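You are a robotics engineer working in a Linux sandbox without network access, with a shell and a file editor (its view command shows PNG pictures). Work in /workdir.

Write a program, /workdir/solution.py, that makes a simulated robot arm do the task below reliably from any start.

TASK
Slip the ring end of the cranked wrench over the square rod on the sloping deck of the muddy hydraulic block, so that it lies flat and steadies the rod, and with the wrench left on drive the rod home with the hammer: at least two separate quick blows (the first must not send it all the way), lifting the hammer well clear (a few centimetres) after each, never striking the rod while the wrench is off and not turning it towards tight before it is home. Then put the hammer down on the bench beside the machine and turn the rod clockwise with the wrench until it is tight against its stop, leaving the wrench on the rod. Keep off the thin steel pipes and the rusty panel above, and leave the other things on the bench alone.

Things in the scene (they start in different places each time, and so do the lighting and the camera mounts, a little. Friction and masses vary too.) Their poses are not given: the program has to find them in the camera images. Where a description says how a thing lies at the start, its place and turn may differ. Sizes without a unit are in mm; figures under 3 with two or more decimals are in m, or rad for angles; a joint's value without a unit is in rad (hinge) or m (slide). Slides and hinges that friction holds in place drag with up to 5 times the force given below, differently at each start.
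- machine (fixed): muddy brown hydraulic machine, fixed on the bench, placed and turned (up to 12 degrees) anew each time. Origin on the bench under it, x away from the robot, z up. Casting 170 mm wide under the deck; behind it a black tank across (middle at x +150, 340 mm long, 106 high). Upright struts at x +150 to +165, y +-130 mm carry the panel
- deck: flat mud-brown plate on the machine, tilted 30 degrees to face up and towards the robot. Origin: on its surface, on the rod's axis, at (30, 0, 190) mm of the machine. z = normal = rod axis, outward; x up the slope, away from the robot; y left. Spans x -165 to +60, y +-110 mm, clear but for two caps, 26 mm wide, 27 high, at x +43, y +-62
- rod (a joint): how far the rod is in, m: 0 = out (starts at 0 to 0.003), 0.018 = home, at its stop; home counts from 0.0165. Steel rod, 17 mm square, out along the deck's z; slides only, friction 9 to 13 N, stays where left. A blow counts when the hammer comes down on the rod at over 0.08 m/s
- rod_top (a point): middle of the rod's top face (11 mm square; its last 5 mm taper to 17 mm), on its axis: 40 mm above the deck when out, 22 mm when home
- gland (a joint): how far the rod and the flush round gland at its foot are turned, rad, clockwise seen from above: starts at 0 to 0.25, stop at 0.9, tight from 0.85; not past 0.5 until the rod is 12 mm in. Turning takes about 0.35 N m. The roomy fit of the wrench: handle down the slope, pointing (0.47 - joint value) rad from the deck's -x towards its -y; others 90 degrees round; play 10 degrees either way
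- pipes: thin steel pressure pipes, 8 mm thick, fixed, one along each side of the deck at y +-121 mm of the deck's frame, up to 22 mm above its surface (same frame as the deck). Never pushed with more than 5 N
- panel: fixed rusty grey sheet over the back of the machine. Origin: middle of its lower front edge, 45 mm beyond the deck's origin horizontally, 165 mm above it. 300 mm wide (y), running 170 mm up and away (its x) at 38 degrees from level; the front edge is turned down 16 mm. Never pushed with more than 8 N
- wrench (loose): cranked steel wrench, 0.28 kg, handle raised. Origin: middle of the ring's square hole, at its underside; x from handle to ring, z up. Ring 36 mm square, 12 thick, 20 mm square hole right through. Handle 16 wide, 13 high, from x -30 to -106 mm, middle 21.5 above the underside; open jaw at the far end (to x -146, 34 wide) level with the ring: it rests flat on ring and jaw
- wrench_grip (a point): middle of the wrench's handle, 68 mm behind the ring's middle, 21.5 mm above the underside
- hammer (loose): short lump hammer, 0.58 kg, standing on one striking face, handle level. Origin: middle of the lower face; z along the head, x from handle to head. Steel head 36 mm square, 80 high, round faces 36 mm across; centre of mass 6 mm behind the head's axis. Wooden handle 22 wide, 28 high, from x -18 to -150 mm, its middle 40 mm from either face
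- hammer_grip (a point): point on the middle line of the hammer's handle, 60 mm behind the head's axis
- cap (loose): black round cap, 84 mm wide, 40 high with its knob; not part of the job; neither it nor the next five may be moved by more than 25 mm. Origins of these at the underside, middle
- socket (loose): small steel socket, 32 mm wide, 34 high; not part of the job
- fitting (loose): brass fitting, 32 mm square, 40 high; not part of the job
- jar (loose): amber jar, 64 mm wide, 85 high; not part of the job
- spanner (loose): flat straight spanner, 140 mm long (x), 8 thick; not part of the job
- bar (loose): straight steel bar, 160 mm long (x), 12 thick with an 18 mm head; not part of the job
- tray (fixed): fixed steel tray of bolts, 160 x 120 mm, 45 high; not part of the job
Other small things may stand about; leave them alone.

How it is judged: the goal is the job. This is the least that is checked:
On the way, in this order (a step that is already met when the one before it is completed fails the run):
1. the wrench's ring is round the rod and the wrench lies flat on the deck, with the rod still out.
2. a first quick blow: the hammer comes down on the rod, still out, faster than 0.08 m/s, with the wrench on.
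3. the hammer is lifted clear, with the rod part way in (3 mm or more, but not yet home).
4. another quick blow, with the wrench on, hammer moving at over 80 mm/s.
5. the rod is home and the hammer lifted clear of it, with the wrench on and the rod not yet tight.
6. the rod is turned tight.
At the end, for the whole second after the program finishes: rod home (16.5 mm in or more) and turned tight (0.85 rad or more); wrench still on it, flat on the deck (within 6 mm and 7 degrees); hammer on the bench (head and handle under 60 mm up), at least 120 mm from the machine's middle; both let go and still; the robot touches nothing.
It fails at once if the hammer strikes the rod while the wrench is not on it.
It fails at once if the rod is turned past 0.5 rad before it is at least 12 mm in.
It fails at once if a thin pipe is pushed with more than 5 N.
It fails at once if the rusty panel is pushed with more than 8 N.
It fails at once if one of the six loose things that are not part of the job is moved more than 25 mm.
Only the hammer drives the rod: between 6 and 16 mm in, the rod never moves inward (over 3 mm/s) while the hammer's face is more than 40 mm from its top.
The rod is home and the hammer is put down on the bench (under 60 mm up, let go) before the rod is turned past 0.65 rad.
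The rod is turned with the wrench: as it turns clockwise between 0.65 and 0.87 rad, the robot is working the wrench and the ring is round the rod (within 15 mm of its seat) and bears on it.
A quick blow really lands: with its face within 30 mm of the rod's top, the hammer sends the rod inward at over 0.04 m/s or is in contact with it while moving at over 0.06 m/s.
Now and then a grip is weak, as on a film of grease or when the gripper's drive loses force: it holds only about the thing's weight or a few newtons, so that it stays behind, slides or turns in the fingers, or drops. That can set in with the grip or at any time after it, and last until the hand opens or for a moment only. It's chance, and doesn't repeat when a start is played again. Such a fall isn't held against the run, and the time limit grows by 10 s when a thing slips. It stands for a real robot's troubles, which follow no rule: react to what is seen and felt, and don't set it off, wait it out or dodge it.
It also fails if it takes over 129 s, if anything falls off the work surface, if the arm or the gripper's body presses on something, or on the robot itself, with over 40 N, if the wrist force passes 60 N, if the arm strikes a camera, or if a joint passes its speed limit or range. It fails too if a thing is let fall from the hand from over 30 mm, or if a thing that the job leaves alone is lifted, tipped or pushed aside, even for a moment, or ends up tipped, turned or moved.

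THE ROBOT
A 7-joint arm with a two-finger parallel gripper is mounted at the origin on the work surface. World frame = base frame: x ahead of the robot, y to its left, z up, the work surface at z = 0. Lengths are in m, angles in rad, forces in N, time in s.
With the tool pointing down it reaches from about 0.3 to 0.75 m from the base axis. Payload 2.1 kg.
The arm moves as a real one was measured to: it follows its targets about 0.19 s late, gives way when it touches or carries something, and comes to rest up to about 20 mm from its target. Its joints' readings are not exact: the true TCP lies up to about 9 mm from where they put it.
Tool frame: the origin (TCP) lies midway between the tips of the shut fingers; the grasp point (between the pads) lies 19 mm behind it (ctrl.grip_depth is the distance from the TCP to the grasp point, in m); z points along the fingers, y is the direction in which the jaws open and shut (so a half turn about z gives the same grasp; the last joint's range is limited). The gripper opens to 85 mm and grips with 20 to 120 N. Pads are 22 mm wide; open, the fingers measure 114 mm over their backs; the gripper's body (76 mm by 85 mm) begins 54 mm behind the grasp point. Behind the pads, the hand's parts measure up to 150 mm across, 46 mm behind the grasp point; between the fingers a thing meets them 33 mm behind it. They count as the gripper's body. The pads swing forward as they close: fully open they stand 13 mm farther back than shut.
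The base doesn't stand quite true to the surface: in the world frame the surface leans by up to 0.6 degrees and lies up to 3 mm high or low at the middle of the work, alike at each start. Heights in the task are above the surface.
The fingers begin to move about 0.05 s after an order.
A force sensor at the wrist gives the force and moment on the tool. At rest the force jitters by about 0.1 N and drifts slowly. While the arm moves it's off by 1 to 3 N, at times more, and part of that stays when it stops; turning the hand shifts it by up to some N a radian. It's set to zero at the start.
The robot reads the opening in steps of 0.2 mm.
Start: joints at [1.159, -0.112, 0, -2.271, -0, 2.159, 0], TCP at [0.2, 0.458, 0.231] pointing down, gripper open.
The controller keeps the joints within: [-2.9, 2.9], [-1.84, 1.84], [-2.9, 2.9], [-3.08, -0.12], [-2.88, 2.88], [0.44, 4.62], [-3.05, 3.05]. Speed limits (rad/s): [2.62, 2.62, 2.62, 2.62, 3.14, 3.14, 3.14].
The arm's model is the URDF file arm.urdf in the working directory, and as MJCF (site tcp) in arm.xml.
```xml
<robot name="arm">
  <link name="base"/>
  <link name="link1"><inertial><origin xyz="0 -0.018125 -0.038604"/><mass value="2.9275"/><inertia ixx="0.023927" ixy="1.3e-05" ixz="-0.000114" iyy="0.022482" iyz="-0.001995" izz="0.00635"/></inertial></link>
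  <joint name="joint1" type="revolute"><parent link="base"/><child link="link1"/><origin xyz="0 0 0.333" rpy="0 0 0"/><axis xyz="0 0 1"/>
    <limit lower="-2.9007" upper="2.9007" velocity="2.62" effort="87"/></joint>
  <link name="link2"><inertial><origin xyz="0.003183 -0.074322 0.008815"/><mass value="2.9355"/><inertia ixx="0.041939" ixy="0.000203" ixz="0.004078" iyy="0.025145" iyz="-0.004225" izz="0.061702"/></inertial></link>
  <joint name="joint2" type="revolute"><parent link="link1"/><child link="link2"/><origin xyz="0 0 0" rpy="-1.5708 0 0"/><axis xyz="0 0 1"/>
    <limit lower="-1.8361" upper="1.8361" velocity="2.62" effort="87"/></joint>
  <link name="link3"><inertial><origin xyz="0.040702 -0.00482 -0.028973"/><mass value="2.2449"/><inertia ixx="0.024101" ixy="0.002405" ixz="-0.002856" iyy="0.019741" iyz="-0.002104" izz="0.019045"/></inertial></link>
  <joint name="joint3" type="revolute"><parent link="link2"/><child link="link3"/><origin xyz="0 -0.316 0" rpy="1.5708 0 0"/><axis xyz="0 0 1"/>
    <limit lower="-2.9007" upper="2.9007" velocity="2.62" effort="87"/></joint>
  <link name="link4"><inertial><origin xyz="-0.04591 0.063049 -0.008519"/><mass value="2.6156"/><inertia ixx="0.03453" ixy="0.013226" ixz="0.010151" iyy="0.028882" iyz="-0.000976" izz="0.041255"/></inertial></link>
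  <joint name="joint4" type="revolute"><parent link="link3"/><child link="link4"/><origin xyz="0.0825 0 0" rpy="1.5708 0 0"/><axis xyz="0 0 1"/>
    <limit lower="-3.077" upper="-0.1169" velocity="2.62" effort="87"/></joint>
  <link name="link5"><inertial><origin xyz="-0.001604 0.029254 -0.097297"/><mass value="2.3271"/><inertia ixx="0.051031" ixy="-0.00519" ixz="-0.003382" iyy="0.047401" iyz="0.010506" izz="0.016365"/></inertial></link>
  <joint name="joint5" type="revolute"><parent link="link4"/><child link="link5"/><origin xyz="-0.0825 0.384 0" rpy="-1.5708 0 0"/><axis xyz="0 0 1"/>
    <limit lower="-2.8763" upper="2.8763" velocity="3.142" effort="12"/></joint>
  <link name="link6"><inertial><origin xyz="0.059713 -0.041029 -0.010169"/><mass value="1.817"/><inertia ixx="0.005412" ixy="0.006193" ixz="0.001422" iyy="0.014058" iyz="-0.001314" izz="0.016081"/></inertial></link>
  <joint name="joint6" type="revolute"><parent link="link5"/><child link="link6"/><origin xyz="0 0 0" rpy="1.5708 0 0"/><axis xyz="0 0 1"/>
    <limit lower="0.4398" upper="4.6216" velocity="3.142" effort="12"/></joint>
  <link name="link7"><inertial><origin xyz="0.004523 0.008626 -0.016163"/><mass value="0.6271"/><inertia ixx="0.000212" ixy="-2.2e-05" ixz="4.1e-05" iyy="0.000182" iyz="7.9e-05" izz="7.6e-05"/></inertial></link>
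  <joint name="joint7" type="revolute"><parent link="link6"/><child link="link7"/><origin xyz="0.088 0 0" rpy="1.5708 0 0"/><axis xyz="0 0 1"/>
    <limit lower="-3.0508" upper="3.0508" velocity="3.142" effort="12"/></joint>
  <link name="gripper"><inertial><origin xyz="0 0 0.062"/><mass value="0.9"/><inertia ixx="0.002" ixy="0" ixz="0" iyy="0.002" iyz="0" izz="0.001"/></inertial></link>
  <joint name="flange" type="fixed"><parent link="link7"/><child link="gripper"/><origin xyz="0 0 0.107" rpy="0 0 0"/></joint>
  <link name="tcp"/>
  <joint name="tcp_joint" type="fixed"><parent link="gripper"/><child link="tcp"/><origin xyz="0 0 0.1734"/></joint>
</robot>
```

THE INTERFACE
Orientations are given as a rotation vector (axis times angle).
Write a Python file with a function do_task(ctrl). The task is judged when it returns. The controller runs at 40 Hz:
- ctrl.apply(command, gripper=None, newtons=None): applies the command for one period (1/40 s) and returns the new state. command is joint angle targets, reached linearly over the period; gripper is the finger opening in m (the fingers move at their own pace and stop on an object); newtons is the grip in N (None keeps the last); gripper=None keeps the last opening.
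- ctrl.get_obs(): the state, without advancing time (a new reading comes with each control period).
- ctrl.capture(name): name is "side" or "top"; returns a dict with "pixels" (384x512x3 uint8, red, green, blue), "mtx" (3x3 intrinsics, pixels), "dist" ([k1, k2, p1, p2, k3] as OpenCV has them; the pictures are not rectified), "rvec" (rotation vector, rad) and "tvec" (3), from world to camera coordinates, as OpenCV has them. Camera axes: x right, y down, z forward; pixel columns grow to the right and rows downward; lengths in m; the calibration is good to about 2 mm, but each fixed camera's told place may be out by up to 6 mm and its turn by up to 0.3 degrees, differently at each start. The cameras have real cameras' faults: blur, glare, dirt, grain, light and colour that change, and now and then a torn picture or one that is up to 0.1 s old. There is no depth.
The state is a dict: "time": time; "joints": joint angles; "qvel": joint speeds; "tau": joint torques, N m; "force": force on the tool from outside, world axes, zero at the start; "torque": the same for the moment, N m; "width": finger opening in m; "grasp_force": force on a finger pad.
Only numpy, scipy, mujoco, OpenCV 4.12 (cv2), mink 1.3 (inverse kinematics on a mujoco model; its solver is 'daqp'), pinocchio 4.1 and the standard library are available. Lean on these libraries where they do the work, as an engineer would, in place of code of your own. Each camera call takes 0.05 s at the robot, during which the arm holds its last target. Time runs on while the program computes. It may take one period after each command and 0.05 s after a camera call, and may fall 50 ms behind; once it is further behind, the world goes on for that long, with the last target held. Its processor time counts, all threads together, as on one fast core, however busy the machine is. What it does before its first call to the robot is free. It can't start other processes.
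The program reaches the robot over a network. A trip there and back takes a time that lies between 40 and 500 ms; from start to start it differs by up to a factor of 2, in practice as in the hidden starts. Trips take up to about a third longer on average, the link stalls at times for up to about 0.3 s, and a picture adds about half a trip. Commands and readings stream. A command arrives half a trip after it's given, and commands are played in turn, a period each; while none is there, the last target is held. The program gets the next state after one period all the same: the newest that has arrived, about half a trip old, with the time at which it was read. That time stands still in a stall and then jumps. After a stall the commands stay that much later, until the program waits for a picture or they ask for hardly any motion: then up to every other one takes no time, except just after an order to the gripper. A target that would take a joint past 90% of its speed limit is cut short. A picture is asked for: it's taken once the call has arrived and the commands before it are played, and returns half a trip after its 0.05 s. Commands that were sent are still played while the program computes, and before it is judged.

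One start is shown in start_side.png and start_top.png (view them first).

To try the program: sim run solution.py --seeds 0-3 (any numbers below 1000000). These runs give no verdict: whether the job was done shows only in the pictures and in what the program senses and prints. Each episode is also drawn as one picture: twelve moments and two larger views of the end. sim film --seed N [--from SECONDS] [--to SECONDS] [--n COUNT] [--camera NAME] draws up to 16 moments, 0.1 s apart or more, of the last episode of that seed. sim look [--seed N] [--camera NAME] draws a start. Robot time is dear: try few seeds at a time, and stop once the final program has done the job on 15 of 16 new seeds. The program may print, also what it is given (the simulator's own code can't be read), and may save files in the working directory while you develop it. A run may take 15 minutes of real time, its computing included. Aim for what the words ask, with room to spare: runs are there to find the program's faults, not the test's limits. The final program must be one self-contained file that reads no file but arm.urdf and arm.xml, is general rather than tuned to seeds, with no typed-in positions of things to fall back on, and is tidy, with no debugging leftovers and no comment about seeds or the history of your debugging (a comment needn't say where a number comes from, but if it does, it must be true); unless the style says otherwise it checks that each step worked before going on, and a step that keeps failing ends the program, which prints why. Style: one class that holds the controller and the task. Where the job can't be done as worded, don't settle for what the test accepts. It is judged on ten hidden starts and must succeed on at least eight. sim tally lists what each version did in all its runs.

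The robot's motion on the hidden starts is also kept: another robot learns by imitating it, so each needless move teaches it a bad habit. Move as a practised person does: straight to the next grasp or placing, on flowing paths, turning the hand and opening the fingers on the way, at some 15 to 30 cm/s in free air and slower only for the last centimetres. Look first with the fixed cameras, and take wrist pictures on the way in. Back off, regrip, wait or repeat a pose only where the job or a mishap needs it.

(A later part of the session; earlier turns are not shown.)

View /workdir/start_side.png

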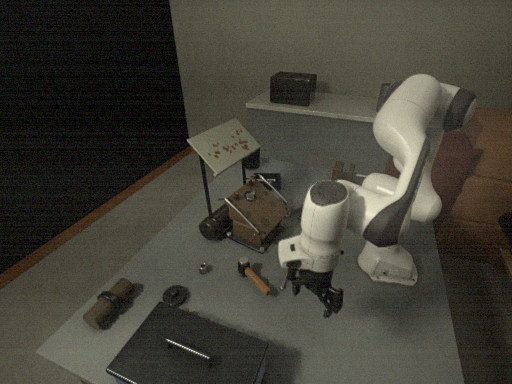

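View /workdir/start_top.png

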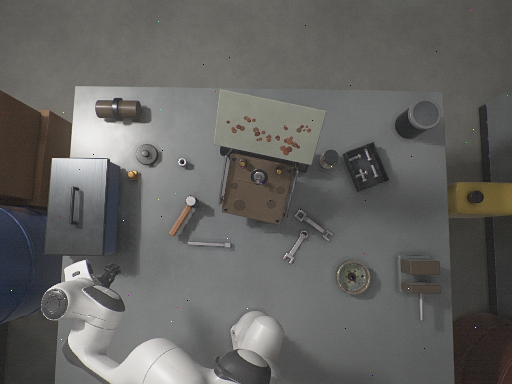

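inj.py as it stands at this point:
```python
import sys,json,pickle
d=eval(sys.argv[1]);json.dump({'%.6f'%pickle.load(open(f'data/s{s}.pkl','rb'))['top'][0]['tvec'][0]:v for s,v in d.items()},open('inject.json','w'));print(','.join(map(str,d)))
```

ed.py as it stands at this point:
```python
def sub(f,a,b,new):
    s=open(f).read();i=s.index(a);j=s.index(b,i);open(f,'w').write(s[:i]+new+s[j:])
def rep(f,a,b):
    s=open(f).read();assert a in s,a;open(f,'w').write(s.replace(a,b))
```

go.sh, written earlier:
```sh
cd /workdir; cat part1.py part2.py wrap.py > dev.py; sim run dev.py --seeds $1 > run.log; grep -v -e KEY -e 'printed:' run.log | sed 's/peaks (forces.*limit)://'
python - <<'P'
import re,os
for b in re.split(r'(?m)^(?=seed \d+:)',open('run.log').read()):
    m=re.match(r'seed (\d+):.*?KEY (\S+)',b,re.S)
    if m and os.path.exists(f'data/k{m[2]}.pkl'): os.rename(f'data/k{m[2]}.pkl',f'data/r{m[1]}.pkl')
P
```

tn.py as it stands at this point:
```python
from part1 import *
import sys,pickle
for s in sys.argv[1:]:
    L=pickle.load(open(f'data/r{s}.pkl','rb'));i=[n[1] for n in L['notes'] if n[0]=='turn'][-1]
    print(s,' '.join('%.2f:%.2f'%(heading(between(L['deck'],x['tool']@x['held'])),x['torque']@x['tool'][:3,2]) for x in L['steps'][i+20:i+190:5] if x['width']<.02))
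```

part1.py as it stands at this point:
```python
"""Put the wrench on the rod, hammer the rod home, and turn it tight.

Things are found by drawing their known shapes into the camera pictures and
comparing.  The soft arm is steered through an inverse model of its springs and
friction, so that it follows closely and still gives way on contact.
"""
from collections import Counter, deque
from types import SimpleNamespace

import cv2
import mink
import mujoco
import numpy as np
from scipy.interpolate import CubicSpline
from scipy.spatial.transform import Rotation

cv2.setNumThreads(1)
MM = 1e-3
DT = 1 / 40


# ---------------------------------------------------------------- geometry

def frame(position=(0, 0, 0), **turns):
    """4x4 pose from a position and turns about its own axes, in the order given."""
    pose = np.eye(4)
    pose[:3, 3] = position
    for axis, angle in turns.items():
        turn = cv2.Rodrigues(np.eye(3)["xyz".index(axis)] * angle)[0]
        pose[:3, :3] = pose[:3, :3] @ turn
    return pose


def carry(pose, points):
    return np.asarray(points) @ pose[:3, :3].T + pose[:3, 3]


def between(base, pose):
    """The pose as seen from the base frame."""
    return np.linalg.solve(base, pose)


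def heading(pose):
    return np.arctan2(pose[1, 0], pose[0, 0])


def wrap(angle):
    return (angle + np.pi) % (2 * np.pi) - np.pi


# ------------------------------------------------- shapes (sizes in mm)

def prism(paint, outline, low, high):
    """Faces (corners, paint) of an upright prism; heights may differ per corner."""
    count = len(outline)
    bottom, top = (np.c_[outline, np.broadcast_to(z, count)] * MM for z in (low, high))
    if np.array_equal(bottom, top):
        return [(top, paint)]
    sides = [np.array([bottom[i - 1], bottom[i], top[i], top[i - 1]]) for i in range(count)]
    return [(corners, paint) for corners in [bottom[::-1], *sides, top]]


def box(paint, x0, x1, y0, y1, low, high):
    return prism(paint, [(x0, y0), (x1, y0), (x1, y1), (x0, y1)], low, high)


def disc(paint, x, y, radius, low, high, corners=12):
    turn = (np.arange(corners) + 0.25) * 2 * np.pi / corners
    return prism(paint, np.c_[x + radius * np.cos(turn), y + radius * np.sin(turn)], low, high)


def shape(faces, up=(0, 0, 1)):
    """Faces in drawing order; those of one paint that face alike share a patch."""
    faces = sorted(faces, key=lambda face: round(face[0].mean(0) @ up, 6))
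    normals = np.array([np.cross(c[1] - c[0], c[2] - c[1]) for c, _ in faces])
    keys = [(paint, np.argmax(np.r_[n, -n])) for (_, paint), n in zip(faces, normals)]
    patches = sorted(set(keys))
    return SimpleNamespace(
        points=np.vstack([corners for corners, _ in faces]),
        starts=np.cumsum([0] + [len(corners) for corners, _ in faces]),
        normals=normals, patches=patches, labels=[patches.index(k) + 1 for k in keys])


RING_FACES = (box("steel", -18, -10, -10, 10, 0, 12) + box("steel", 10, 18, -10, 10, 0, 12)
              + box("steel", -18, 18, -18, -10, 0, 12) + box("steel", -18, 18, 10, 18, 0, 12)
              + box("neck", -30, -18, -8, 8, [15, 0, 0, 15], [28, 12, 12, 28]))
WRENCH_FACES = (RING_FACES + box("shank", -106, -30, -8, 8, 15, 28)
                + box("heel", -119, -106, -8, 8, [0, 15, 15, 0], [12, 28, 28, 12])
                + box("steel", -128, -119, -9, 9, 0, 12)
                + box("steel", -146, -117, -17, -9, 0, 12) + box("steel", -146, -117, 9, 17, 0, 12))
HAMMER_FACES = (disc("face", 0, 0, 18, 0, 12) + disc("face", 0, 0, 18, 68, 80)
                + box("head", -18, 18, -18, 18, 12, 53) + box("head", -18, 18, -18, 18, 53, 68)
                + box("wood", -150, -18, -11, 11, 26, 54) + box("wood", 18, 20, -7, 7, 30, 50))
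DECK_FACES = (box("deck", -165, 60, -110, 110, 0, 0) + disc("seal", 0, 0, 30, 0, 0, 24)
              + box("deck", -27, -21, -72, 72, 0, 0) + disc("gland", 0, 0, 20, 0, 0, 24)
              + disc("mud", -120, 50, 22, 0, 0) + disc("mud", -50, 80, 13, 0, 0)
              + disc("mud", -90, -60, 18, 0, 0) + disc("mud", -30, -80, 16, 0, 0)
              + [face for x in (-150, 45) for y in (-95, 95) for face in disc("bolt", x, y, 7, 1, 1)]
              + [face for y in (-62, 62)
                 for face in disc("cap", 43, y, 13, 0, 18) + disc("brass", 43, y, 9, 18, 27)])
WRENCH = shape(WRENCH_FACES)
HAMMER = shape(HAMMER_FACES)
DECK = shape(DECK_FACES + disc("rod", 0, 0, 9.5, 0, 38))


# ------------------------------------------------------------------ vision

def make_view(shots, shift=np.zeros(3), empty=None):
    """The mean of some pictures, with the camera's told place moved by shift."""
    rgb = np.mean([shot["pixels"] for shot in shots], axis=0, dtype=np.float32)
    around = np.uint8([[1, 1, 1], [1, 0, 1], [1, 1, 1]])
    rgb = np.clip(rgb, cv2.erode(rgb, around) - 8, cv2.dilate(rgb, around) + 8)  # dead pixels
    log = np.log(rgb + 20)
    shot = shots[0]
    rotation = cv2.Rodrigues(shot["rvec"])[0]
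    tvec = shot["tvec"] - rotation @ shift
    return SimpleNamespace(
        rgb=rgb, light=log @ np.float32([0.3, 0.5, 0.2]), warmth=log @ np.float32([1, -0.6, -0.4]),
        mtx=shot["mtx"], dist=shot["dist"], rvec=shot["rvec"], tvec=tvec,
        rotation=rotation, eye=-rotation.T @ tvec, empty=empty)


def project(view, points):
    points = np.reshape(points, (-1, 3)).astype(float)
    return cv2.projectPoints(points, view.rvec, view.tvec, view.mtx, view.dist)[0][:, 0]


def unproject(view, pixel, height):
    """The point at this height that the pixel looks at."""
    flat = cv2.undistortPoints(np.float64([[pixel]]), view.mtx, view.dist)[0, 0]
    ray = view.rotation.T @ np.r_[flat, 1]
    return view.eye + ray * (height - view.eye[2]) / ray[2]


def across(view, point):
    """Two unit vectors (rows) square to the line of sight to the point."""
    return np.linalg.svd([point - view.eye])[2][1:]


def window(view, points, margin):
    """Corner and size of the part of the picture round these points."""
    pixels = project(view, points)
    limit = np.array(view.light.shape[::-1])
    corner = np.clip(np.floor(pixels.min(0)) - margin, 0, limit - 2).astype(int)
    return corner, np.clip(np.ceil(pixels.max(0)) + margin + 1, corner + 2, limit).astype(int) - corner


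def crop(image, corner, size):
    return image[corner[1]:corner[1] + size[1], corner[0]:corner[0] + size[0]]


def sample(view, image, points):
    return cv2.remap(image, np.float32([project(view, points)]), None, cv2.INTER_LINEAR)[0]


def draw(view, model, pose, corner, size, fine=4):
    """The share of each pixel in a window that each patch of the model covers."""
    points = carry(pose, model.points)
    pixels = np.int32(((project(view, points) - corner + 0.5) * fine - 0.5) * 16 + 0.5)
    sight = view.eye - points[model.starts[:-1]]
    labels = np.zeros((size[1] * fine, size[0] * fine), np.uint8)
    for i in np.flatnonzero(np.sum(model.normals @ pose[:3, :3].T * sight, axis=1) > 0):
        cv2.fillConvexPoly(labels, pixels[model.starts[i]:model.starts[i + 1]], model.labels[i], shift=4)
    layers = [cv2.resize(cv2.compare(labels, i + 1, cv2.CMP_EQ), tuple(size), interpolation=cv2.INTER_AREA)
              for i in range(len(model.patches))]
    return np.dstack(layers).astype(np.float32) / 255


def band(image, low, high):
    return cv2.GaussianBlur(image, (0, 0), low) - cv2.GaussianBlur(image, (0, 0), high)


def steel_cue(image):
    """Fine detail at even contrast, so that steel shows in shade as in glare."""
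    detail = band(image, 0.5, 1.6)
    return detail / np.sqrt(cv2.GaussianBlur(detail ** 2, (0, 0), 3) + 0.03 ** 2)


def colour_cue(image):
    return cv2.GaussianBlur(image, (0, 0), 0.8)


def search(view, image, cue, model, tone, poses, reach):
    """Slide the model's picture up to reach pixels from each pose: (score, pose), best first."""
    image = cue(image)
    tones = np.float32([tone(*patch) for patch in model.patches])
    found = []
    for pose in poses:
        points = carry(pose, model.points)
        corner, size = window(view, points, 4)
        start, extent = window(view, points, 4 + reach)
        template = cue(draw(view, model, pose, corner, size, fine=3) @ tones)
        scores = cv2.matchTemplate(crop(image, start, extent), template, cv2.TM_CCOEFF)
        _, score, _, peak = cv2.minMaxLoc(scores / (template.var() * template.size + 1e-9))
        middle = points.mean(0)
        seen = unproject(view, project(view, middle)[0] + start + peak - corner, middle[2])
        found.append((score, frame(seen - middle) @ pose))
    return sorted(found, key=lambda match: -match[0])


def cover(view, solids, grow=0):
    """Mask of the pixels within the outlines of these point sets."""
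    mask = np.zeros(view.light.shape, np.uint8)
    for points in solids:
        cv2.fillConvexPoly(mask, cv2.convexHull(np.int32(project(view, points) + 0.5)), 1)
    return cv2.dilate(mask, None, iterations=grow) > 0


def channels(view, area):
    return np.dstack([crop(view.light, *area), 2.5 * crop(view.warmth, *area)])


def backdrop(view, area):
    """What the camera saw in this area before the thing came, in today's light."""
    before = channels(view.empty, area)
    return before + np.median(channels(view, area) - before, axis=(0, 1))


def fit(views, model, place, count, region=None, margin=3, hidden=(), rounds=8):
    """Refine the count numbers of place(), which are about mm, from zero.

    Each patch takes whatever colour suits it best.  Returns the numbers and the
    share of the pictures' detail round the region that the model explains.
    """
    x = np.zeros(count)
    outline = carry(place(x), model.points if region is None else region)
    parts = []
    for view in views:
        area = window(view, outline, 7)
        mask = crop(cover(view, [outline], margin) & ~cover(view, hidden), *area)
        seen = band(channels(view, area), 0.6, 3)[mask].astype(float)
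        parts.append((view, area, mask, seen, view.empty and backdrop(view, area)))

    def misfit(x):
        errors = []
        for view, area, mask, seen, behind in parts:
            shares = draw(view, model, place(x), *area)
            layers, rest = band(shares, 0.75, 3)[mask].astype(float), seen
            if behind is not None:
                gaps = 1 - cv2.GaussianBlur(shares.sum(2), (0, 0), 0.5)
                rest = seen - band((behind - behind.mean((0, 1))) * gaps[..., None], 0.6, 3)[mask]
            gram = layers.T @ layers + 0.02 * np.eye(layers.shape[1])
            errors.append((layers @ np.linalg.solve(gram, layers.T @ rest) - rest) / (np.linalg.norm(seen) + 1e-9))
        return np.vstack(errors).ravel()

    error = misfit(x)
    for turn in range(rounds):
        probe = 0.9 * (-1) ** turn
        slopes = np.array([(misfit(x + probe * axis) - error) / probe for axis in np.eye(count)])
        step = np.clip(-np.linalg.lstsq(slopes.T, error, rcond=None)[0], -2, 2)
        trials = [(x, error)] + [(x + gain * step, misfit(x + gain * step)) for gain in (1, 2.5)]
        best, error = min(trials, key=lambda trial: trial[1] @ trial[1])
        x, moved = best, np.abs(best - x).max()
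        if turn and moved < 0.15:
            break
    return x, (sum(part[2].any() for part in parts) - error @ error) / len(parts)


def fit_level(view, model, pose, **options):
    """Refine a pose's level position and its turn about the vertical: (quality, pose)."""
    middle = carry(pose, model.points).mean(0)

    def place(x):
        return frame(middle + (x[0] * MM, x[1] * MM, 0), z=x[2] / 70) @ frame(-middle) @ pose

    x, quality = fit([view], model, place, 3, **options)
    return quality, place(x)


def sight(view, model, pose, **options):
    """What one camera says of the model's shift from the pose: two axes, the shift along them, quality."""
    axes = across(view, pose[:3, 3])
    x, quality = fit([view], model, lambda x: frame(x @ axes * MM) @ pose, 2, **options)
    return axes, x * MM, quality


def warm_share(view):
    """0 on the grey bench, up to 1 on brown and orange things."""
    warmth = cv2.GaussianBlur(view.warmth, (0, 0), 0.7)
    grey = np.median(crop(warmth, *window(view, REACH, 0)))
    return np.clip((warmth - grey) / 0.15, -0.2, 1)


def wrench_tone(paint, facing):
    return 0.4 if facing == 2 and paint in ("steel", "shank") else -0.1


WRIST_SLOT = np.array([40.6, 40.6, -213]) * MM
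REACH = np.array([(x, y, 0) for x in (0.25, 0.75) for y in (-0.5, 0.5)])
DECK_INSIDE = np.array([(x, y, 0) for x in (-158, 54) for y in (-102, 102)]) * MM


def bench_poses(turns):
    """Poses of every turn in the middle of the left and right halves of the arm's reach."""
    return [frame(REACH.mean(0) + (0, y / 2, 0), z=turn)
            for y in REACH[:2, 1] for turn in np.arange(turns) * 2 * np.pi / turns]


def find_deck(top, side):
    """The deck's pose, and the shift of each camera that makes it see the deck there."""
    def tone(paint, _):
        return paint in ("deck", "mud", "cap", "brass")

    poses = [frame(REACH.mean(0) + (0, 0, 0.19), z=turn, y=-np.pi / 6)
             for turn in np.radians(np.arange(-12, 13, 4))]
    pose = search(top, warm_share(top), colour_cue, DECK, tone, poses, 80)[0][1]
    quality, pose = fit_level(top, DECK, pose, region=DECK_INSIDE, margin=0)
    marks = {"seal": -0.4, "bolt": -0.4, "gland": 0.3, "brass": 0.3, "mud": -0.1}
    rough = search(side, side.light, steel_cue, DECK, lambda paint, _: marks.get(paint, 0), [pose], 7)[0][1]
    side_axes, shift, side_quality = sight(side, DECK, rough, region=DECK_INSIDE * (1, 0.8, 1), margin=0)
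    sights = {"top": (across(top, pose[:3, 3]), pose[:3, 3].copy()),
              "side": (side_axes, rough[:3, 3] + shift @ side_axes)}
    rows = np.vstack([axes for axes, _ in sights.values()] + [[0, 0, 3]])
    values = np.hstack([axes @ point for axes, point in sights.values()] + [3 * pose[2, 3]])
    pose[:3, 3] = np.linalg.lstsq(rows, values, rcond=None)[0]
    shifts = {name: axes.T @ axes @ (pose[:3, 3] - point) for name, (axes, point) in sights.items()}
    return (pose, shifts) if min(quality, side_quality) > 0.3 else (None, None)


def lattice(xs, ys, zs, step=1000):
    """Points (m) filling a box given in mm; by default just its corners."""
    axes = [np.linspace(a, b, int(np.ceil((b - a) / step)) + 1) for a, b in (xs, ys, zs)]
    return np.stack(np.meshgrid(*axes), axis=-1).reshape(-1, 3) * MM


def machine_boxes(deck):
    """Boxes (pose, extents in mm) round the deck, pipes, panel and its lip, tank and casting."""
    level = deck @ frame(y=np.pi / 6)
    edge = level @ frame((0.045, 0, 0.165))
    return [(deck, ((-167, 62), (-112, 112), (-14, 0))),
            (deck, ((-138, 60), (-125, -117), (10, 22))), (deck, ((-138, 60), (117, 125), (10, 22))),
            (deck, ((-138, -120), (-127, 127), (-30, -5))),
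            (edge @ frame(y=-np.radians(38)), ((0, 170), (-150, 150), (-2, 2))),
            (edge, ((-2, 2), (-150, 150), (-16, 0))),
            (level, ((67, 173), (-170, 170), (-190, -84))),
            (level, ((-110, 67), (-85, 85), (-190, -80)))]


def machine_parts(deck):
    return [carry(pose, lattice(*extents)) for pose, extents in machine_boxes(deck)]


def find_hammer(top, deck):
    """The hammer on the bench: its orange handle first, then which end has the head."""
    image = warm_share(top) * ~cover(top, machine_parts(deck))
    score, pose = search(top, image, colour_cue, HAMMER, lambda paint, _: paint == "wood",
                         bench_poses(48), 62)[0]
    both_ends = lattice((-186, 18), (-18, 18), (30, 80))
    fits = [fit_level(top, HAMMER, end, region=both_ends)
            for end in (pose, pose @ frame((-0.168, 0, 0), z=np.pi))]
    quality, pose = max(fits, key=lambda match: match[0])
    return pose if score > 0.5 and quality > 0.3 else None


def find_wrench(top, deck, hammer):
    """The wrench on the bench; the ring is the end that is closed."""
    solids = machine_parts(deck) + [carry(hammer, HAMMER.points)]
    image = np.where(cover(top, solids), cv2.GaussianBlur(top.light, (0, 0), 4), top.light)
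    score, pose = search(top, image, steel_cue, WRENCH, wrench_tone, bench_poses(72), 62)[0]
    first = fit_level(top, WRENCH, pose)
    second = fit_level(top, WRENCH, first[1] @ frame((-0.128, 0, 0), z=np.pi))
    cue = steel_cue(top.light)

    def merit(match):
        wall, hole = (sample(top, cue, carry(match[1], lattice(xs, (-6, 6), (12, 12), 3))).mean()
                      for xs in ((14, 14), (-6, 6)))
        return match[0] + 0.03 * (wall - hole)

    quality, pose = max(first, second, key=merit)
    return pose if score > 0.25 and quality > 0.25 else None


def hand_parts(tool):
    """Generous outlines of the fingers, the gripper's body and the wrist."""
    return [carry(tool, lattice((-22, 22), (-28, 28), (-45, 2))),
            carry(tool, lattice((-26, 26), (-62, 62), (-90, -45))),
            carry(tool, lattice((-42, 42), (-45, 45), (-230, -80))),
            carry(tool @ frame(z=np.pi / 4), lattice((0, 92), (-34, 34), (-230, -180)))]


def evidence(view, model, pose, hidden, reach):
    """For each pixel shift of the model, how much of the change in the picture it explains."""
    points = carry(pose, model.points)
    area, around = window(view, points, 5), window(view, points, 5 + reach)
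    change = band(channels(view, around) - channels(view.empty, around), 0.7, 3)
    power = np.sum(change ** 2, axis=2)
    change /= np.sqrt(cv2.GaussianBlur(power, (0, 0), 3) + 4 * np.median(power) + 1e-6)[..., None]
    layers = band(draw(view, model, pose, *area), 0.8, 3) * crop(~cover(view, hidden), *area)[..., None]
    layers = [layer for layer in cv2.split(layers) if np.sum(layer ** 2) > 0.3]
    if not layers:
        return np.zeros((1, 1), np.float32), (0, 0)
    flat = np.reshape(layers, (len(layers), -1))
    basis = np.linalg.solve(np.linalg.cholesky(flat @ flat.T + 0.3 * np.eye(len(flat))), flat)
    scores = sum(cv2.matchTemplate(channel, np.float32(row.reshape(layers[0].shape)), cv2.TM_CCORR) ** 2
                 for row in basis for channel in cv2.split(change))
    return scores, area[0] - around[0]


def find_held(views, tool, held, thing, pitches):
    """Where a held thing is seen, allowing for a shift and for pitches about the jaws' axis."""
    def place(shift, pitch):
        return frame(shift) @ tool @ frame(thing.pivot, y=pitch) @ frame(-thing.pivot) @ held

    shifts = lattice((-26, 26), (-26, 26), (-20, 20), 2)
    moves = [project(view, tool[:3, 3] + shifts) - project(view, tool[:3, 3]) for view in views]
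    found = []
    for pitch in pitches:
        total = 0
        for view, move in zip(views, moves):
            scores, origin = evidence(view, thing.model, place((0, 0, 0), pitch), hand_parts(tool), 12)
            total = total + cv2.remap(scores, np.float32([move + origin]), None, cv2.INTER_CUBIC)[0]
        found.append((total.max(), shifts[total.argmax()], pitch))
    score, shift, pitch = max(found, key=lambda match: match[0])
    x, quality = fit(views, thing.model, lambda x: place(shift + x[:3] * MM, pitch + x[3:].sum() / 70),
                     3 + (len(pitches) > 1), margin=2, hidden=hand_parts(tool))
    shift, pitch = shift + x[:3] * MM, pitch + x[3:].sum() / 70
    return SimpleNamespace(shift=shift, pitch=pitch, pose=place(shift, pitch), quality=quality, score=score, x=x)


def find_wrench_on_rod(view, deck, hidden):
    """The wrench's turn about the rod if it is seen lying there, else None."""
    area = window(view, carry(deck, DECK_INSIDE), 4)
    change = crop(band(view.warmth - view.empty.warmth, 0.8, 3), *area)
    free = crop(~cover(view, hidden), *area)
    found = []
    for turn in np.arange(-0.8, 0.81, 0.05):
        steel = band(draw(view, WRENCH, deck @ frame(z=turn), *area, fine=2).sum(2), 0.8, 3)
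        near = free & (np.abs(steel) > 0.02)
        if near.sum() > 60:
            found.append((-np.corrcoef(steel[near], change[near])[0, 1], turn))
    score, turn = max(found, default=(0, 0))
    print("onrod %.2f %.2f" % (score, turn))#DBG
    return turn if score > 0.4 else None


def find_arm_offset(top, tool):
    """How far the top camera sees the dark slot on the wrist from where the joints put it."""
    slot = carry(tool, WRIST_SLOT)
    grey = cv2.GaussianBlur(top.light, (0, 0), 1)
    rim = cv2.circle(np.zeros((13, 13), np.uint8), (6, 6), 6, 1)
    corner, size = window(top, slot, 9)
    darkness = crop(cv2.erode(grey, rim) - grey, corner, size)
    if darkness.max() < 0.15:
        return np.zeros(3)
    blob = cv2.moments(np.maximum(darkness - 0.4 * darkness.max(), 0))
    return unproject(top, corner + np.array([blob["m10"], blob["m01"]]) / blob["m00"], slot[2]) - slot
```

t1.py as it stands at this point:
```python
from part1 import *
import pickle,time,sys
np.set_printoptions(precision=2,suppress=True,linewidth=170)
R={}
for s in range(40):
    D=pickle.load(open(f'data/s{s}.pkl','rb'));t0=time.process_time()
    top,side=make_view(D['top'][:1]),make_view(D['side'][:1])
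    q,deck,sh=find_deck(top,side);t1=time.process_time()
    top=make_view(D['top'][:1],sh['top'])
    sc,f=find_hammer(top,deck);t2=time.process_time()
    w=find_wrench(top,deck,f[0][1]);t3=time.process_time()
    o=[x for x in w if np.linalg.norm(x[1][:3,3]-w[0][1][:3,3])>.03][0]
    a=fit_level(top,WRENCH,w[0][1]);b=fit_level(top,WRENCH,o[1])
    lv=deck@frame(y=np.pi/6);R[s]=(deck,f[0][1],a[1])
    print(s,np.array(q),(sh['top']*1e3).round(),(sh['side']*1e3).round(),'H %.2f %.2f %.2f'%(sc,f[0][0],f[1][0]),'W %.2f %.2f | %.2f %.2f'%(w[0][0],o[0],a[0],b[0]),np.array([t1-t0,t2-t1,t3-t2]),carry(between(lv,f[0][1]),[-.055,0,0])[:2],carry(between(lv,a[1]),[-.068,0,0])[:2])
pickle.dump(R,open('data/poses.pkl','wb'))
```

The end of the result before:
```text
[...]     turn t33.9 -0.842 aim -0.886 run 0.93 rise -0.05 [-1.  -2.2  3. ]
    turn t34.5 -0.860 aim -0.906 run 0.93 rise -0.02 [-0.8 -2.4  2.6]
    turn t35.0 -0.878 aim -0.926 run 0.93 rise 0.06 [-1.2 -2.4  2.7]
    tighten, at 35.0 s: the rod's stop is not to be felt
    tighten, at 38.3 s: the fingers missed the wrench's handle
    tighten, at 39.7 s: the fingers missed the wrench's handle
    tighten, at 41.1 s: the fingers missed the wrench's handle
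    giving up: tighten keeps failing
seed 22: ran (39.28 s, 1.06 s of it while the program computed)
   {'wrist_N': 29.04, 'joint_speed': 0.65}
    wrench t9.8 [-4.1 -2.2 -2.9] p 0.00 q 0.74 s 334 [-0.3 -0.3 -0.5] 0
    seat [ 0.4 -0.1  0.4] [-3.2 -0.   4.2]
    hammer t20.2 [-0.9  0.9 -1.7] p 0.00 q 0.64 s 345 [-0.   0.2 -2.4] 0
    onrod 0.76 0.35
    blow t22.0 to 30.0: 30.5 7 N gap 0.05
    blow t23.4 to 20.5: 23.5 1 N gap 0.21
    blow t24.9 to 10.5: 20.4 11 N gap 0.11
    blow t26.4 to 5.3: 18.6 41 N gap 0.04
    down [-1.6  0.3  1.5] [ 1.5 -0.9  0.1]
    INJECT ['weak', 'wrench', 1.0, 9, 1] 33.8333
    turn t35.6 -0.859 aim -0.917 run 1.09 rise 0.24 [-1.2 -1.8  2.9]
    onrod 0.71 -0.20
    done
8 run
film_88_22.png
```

```bash
cd /workdir; mkdir -p data/E; cp data/r{8,12,17,9,18}.pkl data/E; python tn.py 18; bash go.sh $(python inj.py "{20:['drop','wrench',1.3,.6],21:['drop','wrench',1.9,.6],23:['drop','wrench',.5,.6],24:['drop','wrench',2.3,.6],26:['drop','wrench',1.0,.6],25:['drop','hammer',.45,.6],27:['drop','hammer',1.9,.6],28:['drop','hammer',4.2,.6]}") | grep -e seed -e INJ -e ', at' -e done; cp data/r{20,21,23,24,25,26,27,28}.pkl data/E
cat > t10.py <<'E'
from part1 import *
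import pickle,sys
ims=[]
for s in sys.argv[1:]:
    L=pickle.load(open(f'data/r{s}.pkl','rb'));A=[x for x in L['notes'] if x[0]=='again']
    if not A: continue
    i=A[s=='17'][1];g=lambda k:[x[2]['pixels'] for x in L['shots'] if x[1]==i and x[0]==k][0][...,::-1]
    im=cv2.resize(np.hstack([g('top')[120:290,120:380],g('side')[160:330,170:350]]),None,fx=2.2,fy=2.2,interpolation=cv2.INTER_CUBIC);cv2.putText(im,s,(5,20),0,.7,(0,255,255),2);ims.append(im)
ims+=[0*ims[0]]*(len(ims)%2);cv2.imwrite('a.png',np.vstack([np.hstack(ims[i:i+2]) for i in range(0,len(ims),2)]))
E
python t10.py 8 12 17 20 21 23 24 26 25 27 28
```

View /workdir/a.png

```text
18 0.32:0.08 0.27:0.04 0.17:-0.42 0.12:-0.67 0.01:-0.84 -0.06:-0.79 -0.08:-0.77 -0.13:-0.89 -0.23:-0.86 -0.30:-0.88 -0.40:-0.91 -0.50:-0.94 -0.58:-0.95 -0.63:-0.95 -0.69:-0.95 -0.75:-0.91 -0.79:-0.91 -0.81:-0.90 -0.84:-0.89 -0.84:-0.87 -0.84:-0.87 -0.84:-0.88 -0.84:-0.90 -0.86:-0.95 -0.86:-0.92 -0.86:-0.91 -0.86:-0.95 -0.87:-1.01 -0.88:-0.96 -0.88:-0.97 -0.88:-0.97
seed 20: ran (51.95 s, 1.34 s of it while the program computed)
    INJECT ['drop', 'wrench', 1.3, 0.6] 6.375
    fit_wrench, at 7.9 s: the wrench slipped out of the hand
    done
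seed 21: ran (42.38 s, 2.44 s of it while the program computed)
    INJECT ['drop', 'wrench', 1.9, 0.6] 7.9667
    fit_wrench, at 11.6 s: the wrench is not to be seen in the hand
    fit_wrench, at 23.7 s: the fingers missed the wrench's handle
    fit_wrench, at 32.4 s: the fingers missed the wrench's handle
    fit_wrench, at 40.7 s: the fingers missed the wrench's handle
seed 23: ran (56.14 s, 1.49 s of it while the program computed)
    INJECT ['drop', 'wrench', 0.5, 0.6] 8.5417
    fit_wrench, at 10.1 s: the wrench slipped out of the hand
    done
seed 24: ran (54.97 s, 1.43 s of it while the program computed)
    INJECT ['drop', 'wrench', 2.3, 0.6] 8.8667
    fit_wrench, at 10.4 s: the wrench shifted in the fingers
    done
seed 26: ran (31.44 s, 1.75 s of it while the program computed)
    INJECT ['drop', 'wrench', 1.0, 0.6] 5.775
    fit_wrench, at 7.0 s: the wrench slipped out of the hand
    fit_wrench, at 15.8 s: the fingers missed the wrench's handle
    fit_wrench, at 22.7 s: the fingers missed the wrench's handle
    fit_wrench, at 29.8 s: the fingers missed the wrench's handle
seed 25: ran (56.53 s, 1.97 s of it while the program computed)
    fit_wrench, at 8.2 s: the grip on the wrench is weak
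    INJECT ['drop', 'hammer', 0.45, 0.6] 27.7583
    drive_rod, at 28.9 s: the hammer slipped out of the hand
    done
seed 27: stopped at 52.03 s: the force at the wrist passed 60 N (52.03 s, 2.59 s of it while the program computed)
    INJECT ['drop', 'hammer', 1.9, 0.6] 21.1083
    drive_rod, at 24.1 s: the hammer is not to be seen in the hand
    drive_rod, at 39.0 s: the fingers missed the hammer's handle
    drive_rod, at 45.4 s: the fingers missed the hammer's handle
seed 28: ran (84.14 s, 2.27 s of it while the program computed)
    INJECT ['drop', 'hammer', 4.2, 0.6] 23.1583
    drive_rod, at 24.1 s: the grip on the hammer is weak
    drive_rod, at 53.9 s: the rod does not go home
    done
```

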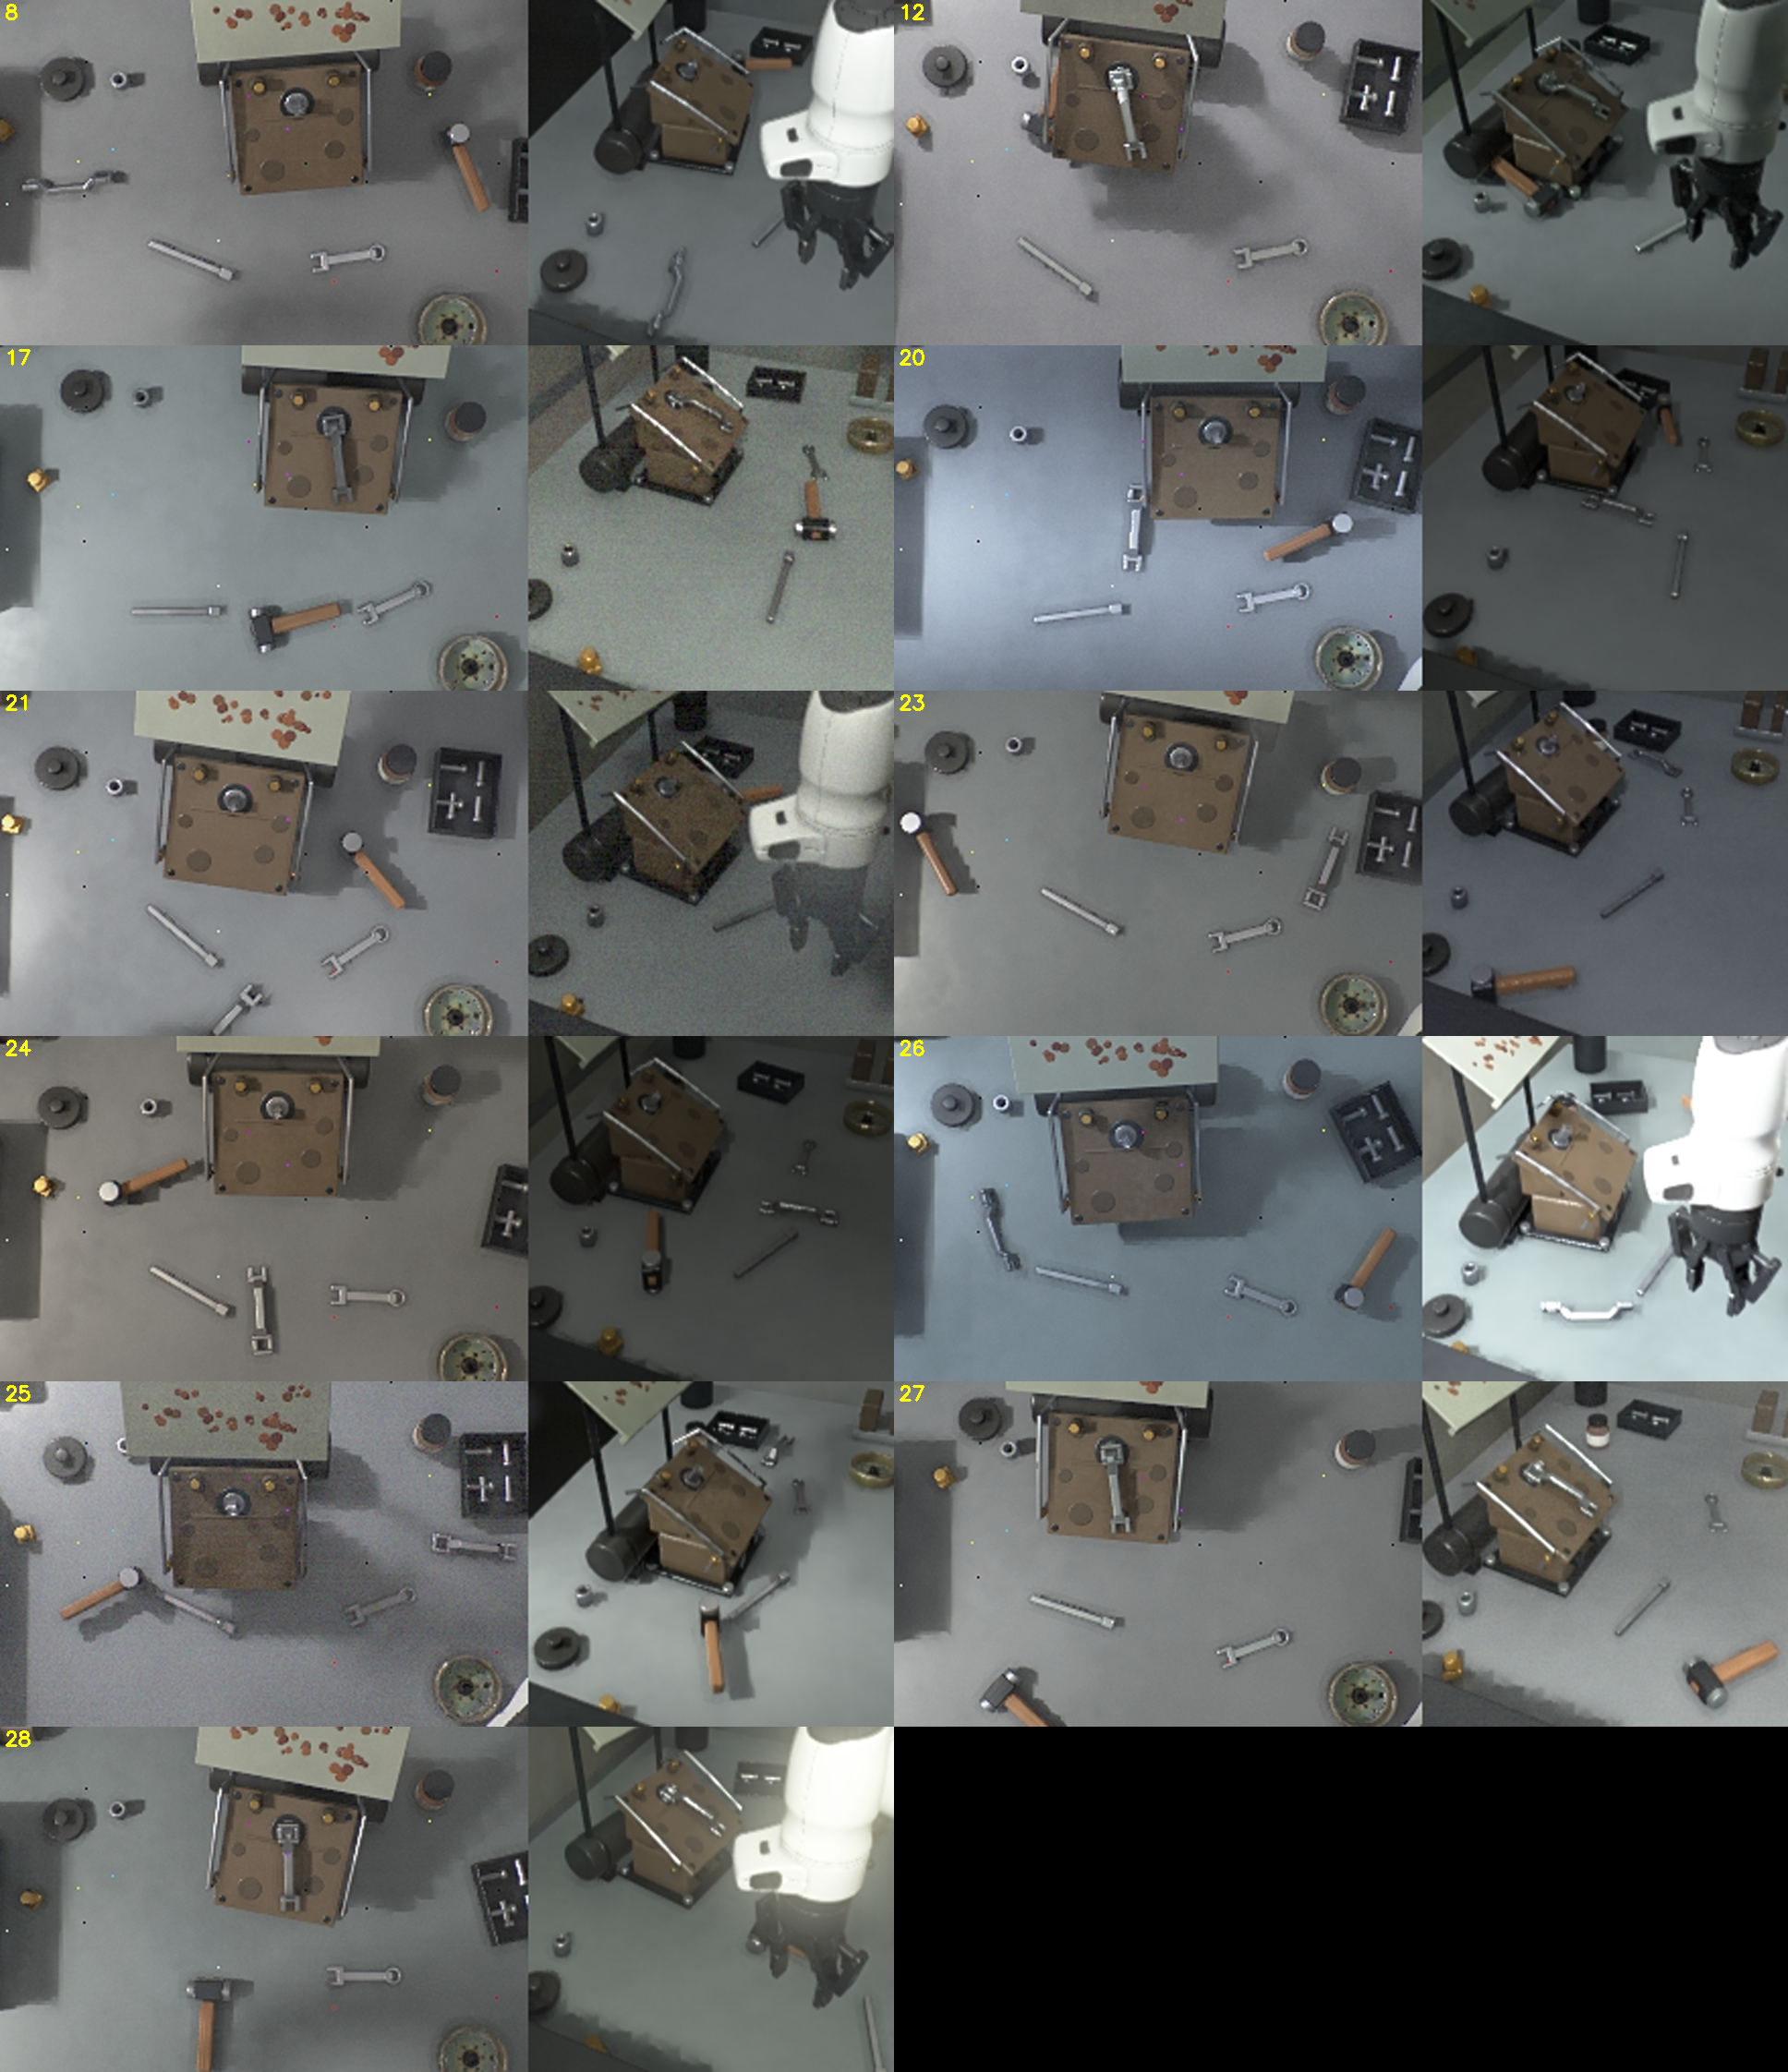

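```bash
cd /workdir; rm inject.json; python - <<'E'
from ed import *
f='part1.py'
sub(f,'def bench_poses','def find_deck','''def bench_poses(turns, lie):
    """Poses of every turn in the middle of the left and right halves of the arm's reach."""
    return [frame(REACH.mean(0) + (0, y / 2, 0), z=turn) @ frame((0.065, 0, 0)) @ lie
            for y in REACH[:2, 1] for turn in np.arange(turns) * 2 * np.pi / turns]


def rolled(faces, roll):
    """The model of a tool rolled about its handle, and its pose when it lies so on the bench."""
    model = shape(faces, up=frame(x=roll)[2, :3])
    points = carry(frame(x=roll), model.points)
    return model, frame((0, -points[:, 1].mean(), -points[:, 2].min()), x=roll)


''')
sub(f,'def find_hammer','def hand_parts','''def find_hammer(top, deck, rolls=(0,), reach=66):
    """The hammer on the bench: its orange handle first, then which end has the head and how it lies."""
    image = warm_share(top) * ~cover(top, machine_parts(deck)) * cover(top, [REACH], reach - 66)
    both_ends = lattice((-186, 18), (-18, 18), (0, 80))
    fits = []
    for roll in rolls:
        model, lie = rolled(HAMMER_FACES, roll)
        score, pose = search(top, image, colour_cue, model, lambda paint, _: paint == "wood",
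                             bench_poses(48, lie), reach)[0]
        turned = pose @ np.linalg.inv(lie) @ frame((-0.168, 0, 0), z=np.pi) @ lie
        fits += [fit_level(top, model, end, region=both_ends) for end in (pose, turned) if score > 0.5]
    print("H", [round(q, 2) for q, _ in fits])#DBG
    quality, pose = max(fits, key=lambda match: match[0], default=(0, None))
    return pose if quality > 0.3 else None


def find_wrench(top, deck, hammer, first_place=None, rolls=(0,), reach=66):
    """The wrench on the bench; the ring is the end that is closed.

    Once its first place is known, everything else that lay about then is left out.
    """
    def without(view, solids):
        return np.where(cover(view, solids), cv2.GaussianBlur(view.light, (0, 0), 4), view.light)

    solids = machine_parts(deck) + [carry(hammer, HAMMER.points)]
    image = without(top, solids)
    if first_place is not None:
        image -= without(top.empty, solids + [carry(first_place, lattice((-158, 30), (-30, 30), (0, 28)))])
    cue = steel_cue(top.light)
    fits = []
    for roll in rolls:
        model, lie = rolled(WRENCH_FACES, roll)
        upward = np.argmax(np.r_[lie[2, :3], -lie[2, :3]])

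        def tone(paint, facing):
            return 0.4 if facing == upward and (paint in ("steel", "shank") or facing % 3 == 1) else -0.1

        score, pose = search(top, image, steel_cue, model, tone, bench_poses(72, lie), reach)[0]
        for _ in range(2 * (score > 0.25)):
            quality, pose = fit_level(top, model, pose)
            wall, hole = (sample(top, cue, carry(pose, lattice(xs, (-6, 6), (12, 12), 3))).mean()
                          for xs in ((14, 14), (-6, 6)))
            fits.append((quality + 0.03 * (wall - hole) * np.cos(roll) ** 2, pose))
            pose = pose @ np.linalg.inv(lie) @ frame((-0.128, 0, 0), z=np.pi) @ lie
    print("W", [round(q, 2) for q, _ in fits])#DBG
    quality, pose = max(fits, key=lambda match: match[0], default=(0, None))
    return pose if quality > 0.25 else None


''')
sub(f,'def wrench_tone','WRIST_SLOT','')
rep(f,"[round(q, 2) for","[round(float(q), 2) for")
E
cat > t11.py <<'E'
from part1 import *
import pickle,time
np.set_printoptions(precision=2,suppress=True,linewidth=170)
R=pickle.load(open('data/poses.pkl','rb'))
for s in (8,26,21,20,23,24,25,12,17,27,28):
    L=pickle.load(open(f'data/E/r{s}.pkl','rb'));A=[x for x in L['notes'] if x[0]=='again'][:1+(s in(17,25))]
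    E=make_view([x[2] for x in L['shots'][:2]],L['shifts']['top'])
    for _,i,n in A:
        v=make_view([x[2] for x in L['shots'] if x[1]==i and x[0]=='top'][:1],L['shifts']['top'],E);t=time.process_time()
        p=find_hammer(v,L['deck'],(0,np.pi/2),105) if n['name']=='hammer' else find_wrench(v,L['deck'],R[s][1],R[s][2],(0,1.57,-1.57,2.1,-2.1,np.pi),105)
        print('   ',s,None if p is None else (p[:3,3],round(np.arctan2(p[2,1],p[2,2]),2)),round(time.process_time()-t,1))
for s in range(40):
    D=pickle.load(open(f'data/s{s}.pkl','rb'));deck,sh=find_deck(make_view(D['top'][:2]),make_view(D['side'][:1]));top=make_view(D['top'][:2],sh['top'])
    h=find_hammer(top,deck);w=find_wrench(top,deck,h);print(s,int(1e3*np.linalg.norm((h-R[s][1])[:3,3])),int(1e3*np.linalg.norm((w-R[s][2])[:3,3])))
E
OMP_NUM_THREADS=1 python t11.py > o.txt; head -26 o.txt | paste - -; tail -120 o.txt | paste - - - - - -
```

```text
W [-0.14, -0.1, -0.26, -0.33, -0.52, -0.52, -0.33, -0.26, -0.46, -0.56, -0.1, -0.05]	    8 None 1.9
W [-0.13, -0.12, -0.19, -0.45, -0.16, -0.43, -0.45, -0.23, -0.08, -0.23, -0.11, -0.08]	    26 None 1.9
W [0.49, 0.4, 0.32, 0.18, 0.16, 0.24, 0.17, 0.24, 0.05, -0.03, 0.5, 0.39]	    21 (array([0.16, 0.11, 0.03]), np.float64(3.14)) 1.9
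W [0.66, 0.6, 0.5, 0.23, 0.49, 0.22, 0.34, 0.44, 0.37, 0.43, 0.65, 0.59]	    20 (array([0.52, 0.03, 0.  ]), np.float64(0.0)) 1.8
W [0.92, 0.83, 0.79, 0.72, 0.81, 0.71, 0.77, 0.72, 0.8, 0.74, 0.81, 0.84]	    23 (array([ 0.4 , -0.29,  0.  ]), np.float64(0.0)) 1.9
W [0.77, 0.67, 0.59, 0.17, 0.59, 0.2, 0.49, 0.46, 0.53, 0.19, 0.76, 0.65]	    24 (array([0.24, 0.02, 0.  ]), np.float64(0.0)) 1.7
W [0.79, 0.73, 0.34, 0.06, 0.29, 0.04, 0.3, 0.0, -14.21, -10.57, 0.7, 0.69]	    25 (array([ 0.48, -0.33,  0.  ]), np.float64(0.0)) 2.0
H [0.59, 0.37, 0.37, 0.42]	    25 (array([ 0.42,  0.26, -0.  ]), np.float64(0.0)) 0.6
H [0.84, 0.69, 0.84, 0.65]	    12 (array([ 0.26, -0.51, -0.  ]), np.float64(0.0)) 0.7
H [0.64, 0.48, 0.38, 0.38]	    17 (array([ 0.5 , -0.33, -0.  ]), np.float64(0.0)) 0.6
H [0.62, 0.65, 0.58, 0.7]	    17 (array([0.23, 0.01, 0.02]), np.float64(1.57)) 0.5
H [0.62, 0.59, 0.68, 0.56]	    27 (array([0.17, 0.33, 0.02]), np.float64(1.57)) 0.6
H [0.66, 0.77, 0.65, 0.82]	    28 (array([0.33, 0.17, 0.02]), np.float64(1.57)) 0.5
H [0.73, 0.55]	W [0.59, 0.45]	0 0 0	H [0.73, 0.57]	W [0.76, 0.66]	1 0 0
H [0.74, 0.61]	W [0.5, 0.4]	2 0 0	H [0.37, 0.78]	W [0.57, 0.39]	3 0 2
H [0.62, 0.52]	W [0.44, 0.36]	4 0 0	H [0.74, 0.84]	W [0.68, 0.54]	5 0 0
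H [0.85, 0.66]	W [0.63, 0.55]	6 0 0	H [0.37, 0.7]	W [0.49, 0.38]	7 1 0
H [0.64, 0.84]	W [0.72, 0.34]	8 0 0	H [0.64, 0.78]	W [0.75, 0.51]	9 0 0
H [0.38, 0.53]	W [0.76, 0.65]	10 0 0	H [0.79, 0.92]	W [0.64, 0.54]	11 1 0
H [0.57, 0.76]	W [0.74, 0.63]	12 1 0	H [0.78, 0.59]	W [0.67, 0.55]	13 0 0
H [0.72, 0.9]	W [0.83, 0.4]	14 0 0	H [0.88, 0.65]	W [0.87, 0.73]	15 0 0
H [0.83, 0.7]	W [0.59, 0.38]	16 0 1	H [0.84, 0.67]	W [0.45, 0.49]	17 0 136
H [0.89, 0.74]	W [0.69, 0.33]	18 0 0	H [0.87, 0.73]	W [0.81, 0.7]	19 0 0
H [0.67, 0.89]	W [0.79, 0.64]	20 0 2	H [0.74, 0.89]	W [0.82, 0.69]	21 1 0
H [0.88, 0.68]	W [0.63, 0.46]	22 0 0	H [0.75, 0.32]	W [0.72, 0.62]	23 0 0
H [0.48, 0.68]	W [0.7, 0.45]	24 0 0	H [0.78, 0.6]	W [0.59, 0.37]	25 0 1
H [0.91, 0.77]	W [0.83, 0.66]	26 0 0	H [0.81, 0.44]	W [0.72, 0.65]	27 0 0
H [0.57, 0.76]	W [0.82, 0.7]	28 0 0	H [0.83, 0.65]	W [0.79, 0.62]	29 0 0
H [0.79, 0.9]	W [0.8, 0.34]	30 1 1	H [0.44, 0.67]	W [0.58, 0.42]	31 0 0
H [0.76, 0.84]	W [0.76, 0.62]	32 0 0	H [0.83, 0.43]	W [0.62, 0.52]	33 0 0
H [0.92, 0.71]	W [0.53, 0.29]	34 0 0	H [0.79, 0.91]	W [0.67, 0.28]	35 0 0
H [0.74, 0.69]	W [0.57, 0.36]	36 0 0	H [0.54, 0.49]	W [0.72, 0.65]	37 0 0
H [0.83, 0.78]	W [0.76, 0.63]	38 0 0	H [0.69, 0.9]	W [0.78, 0.51]	39 0 0
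```

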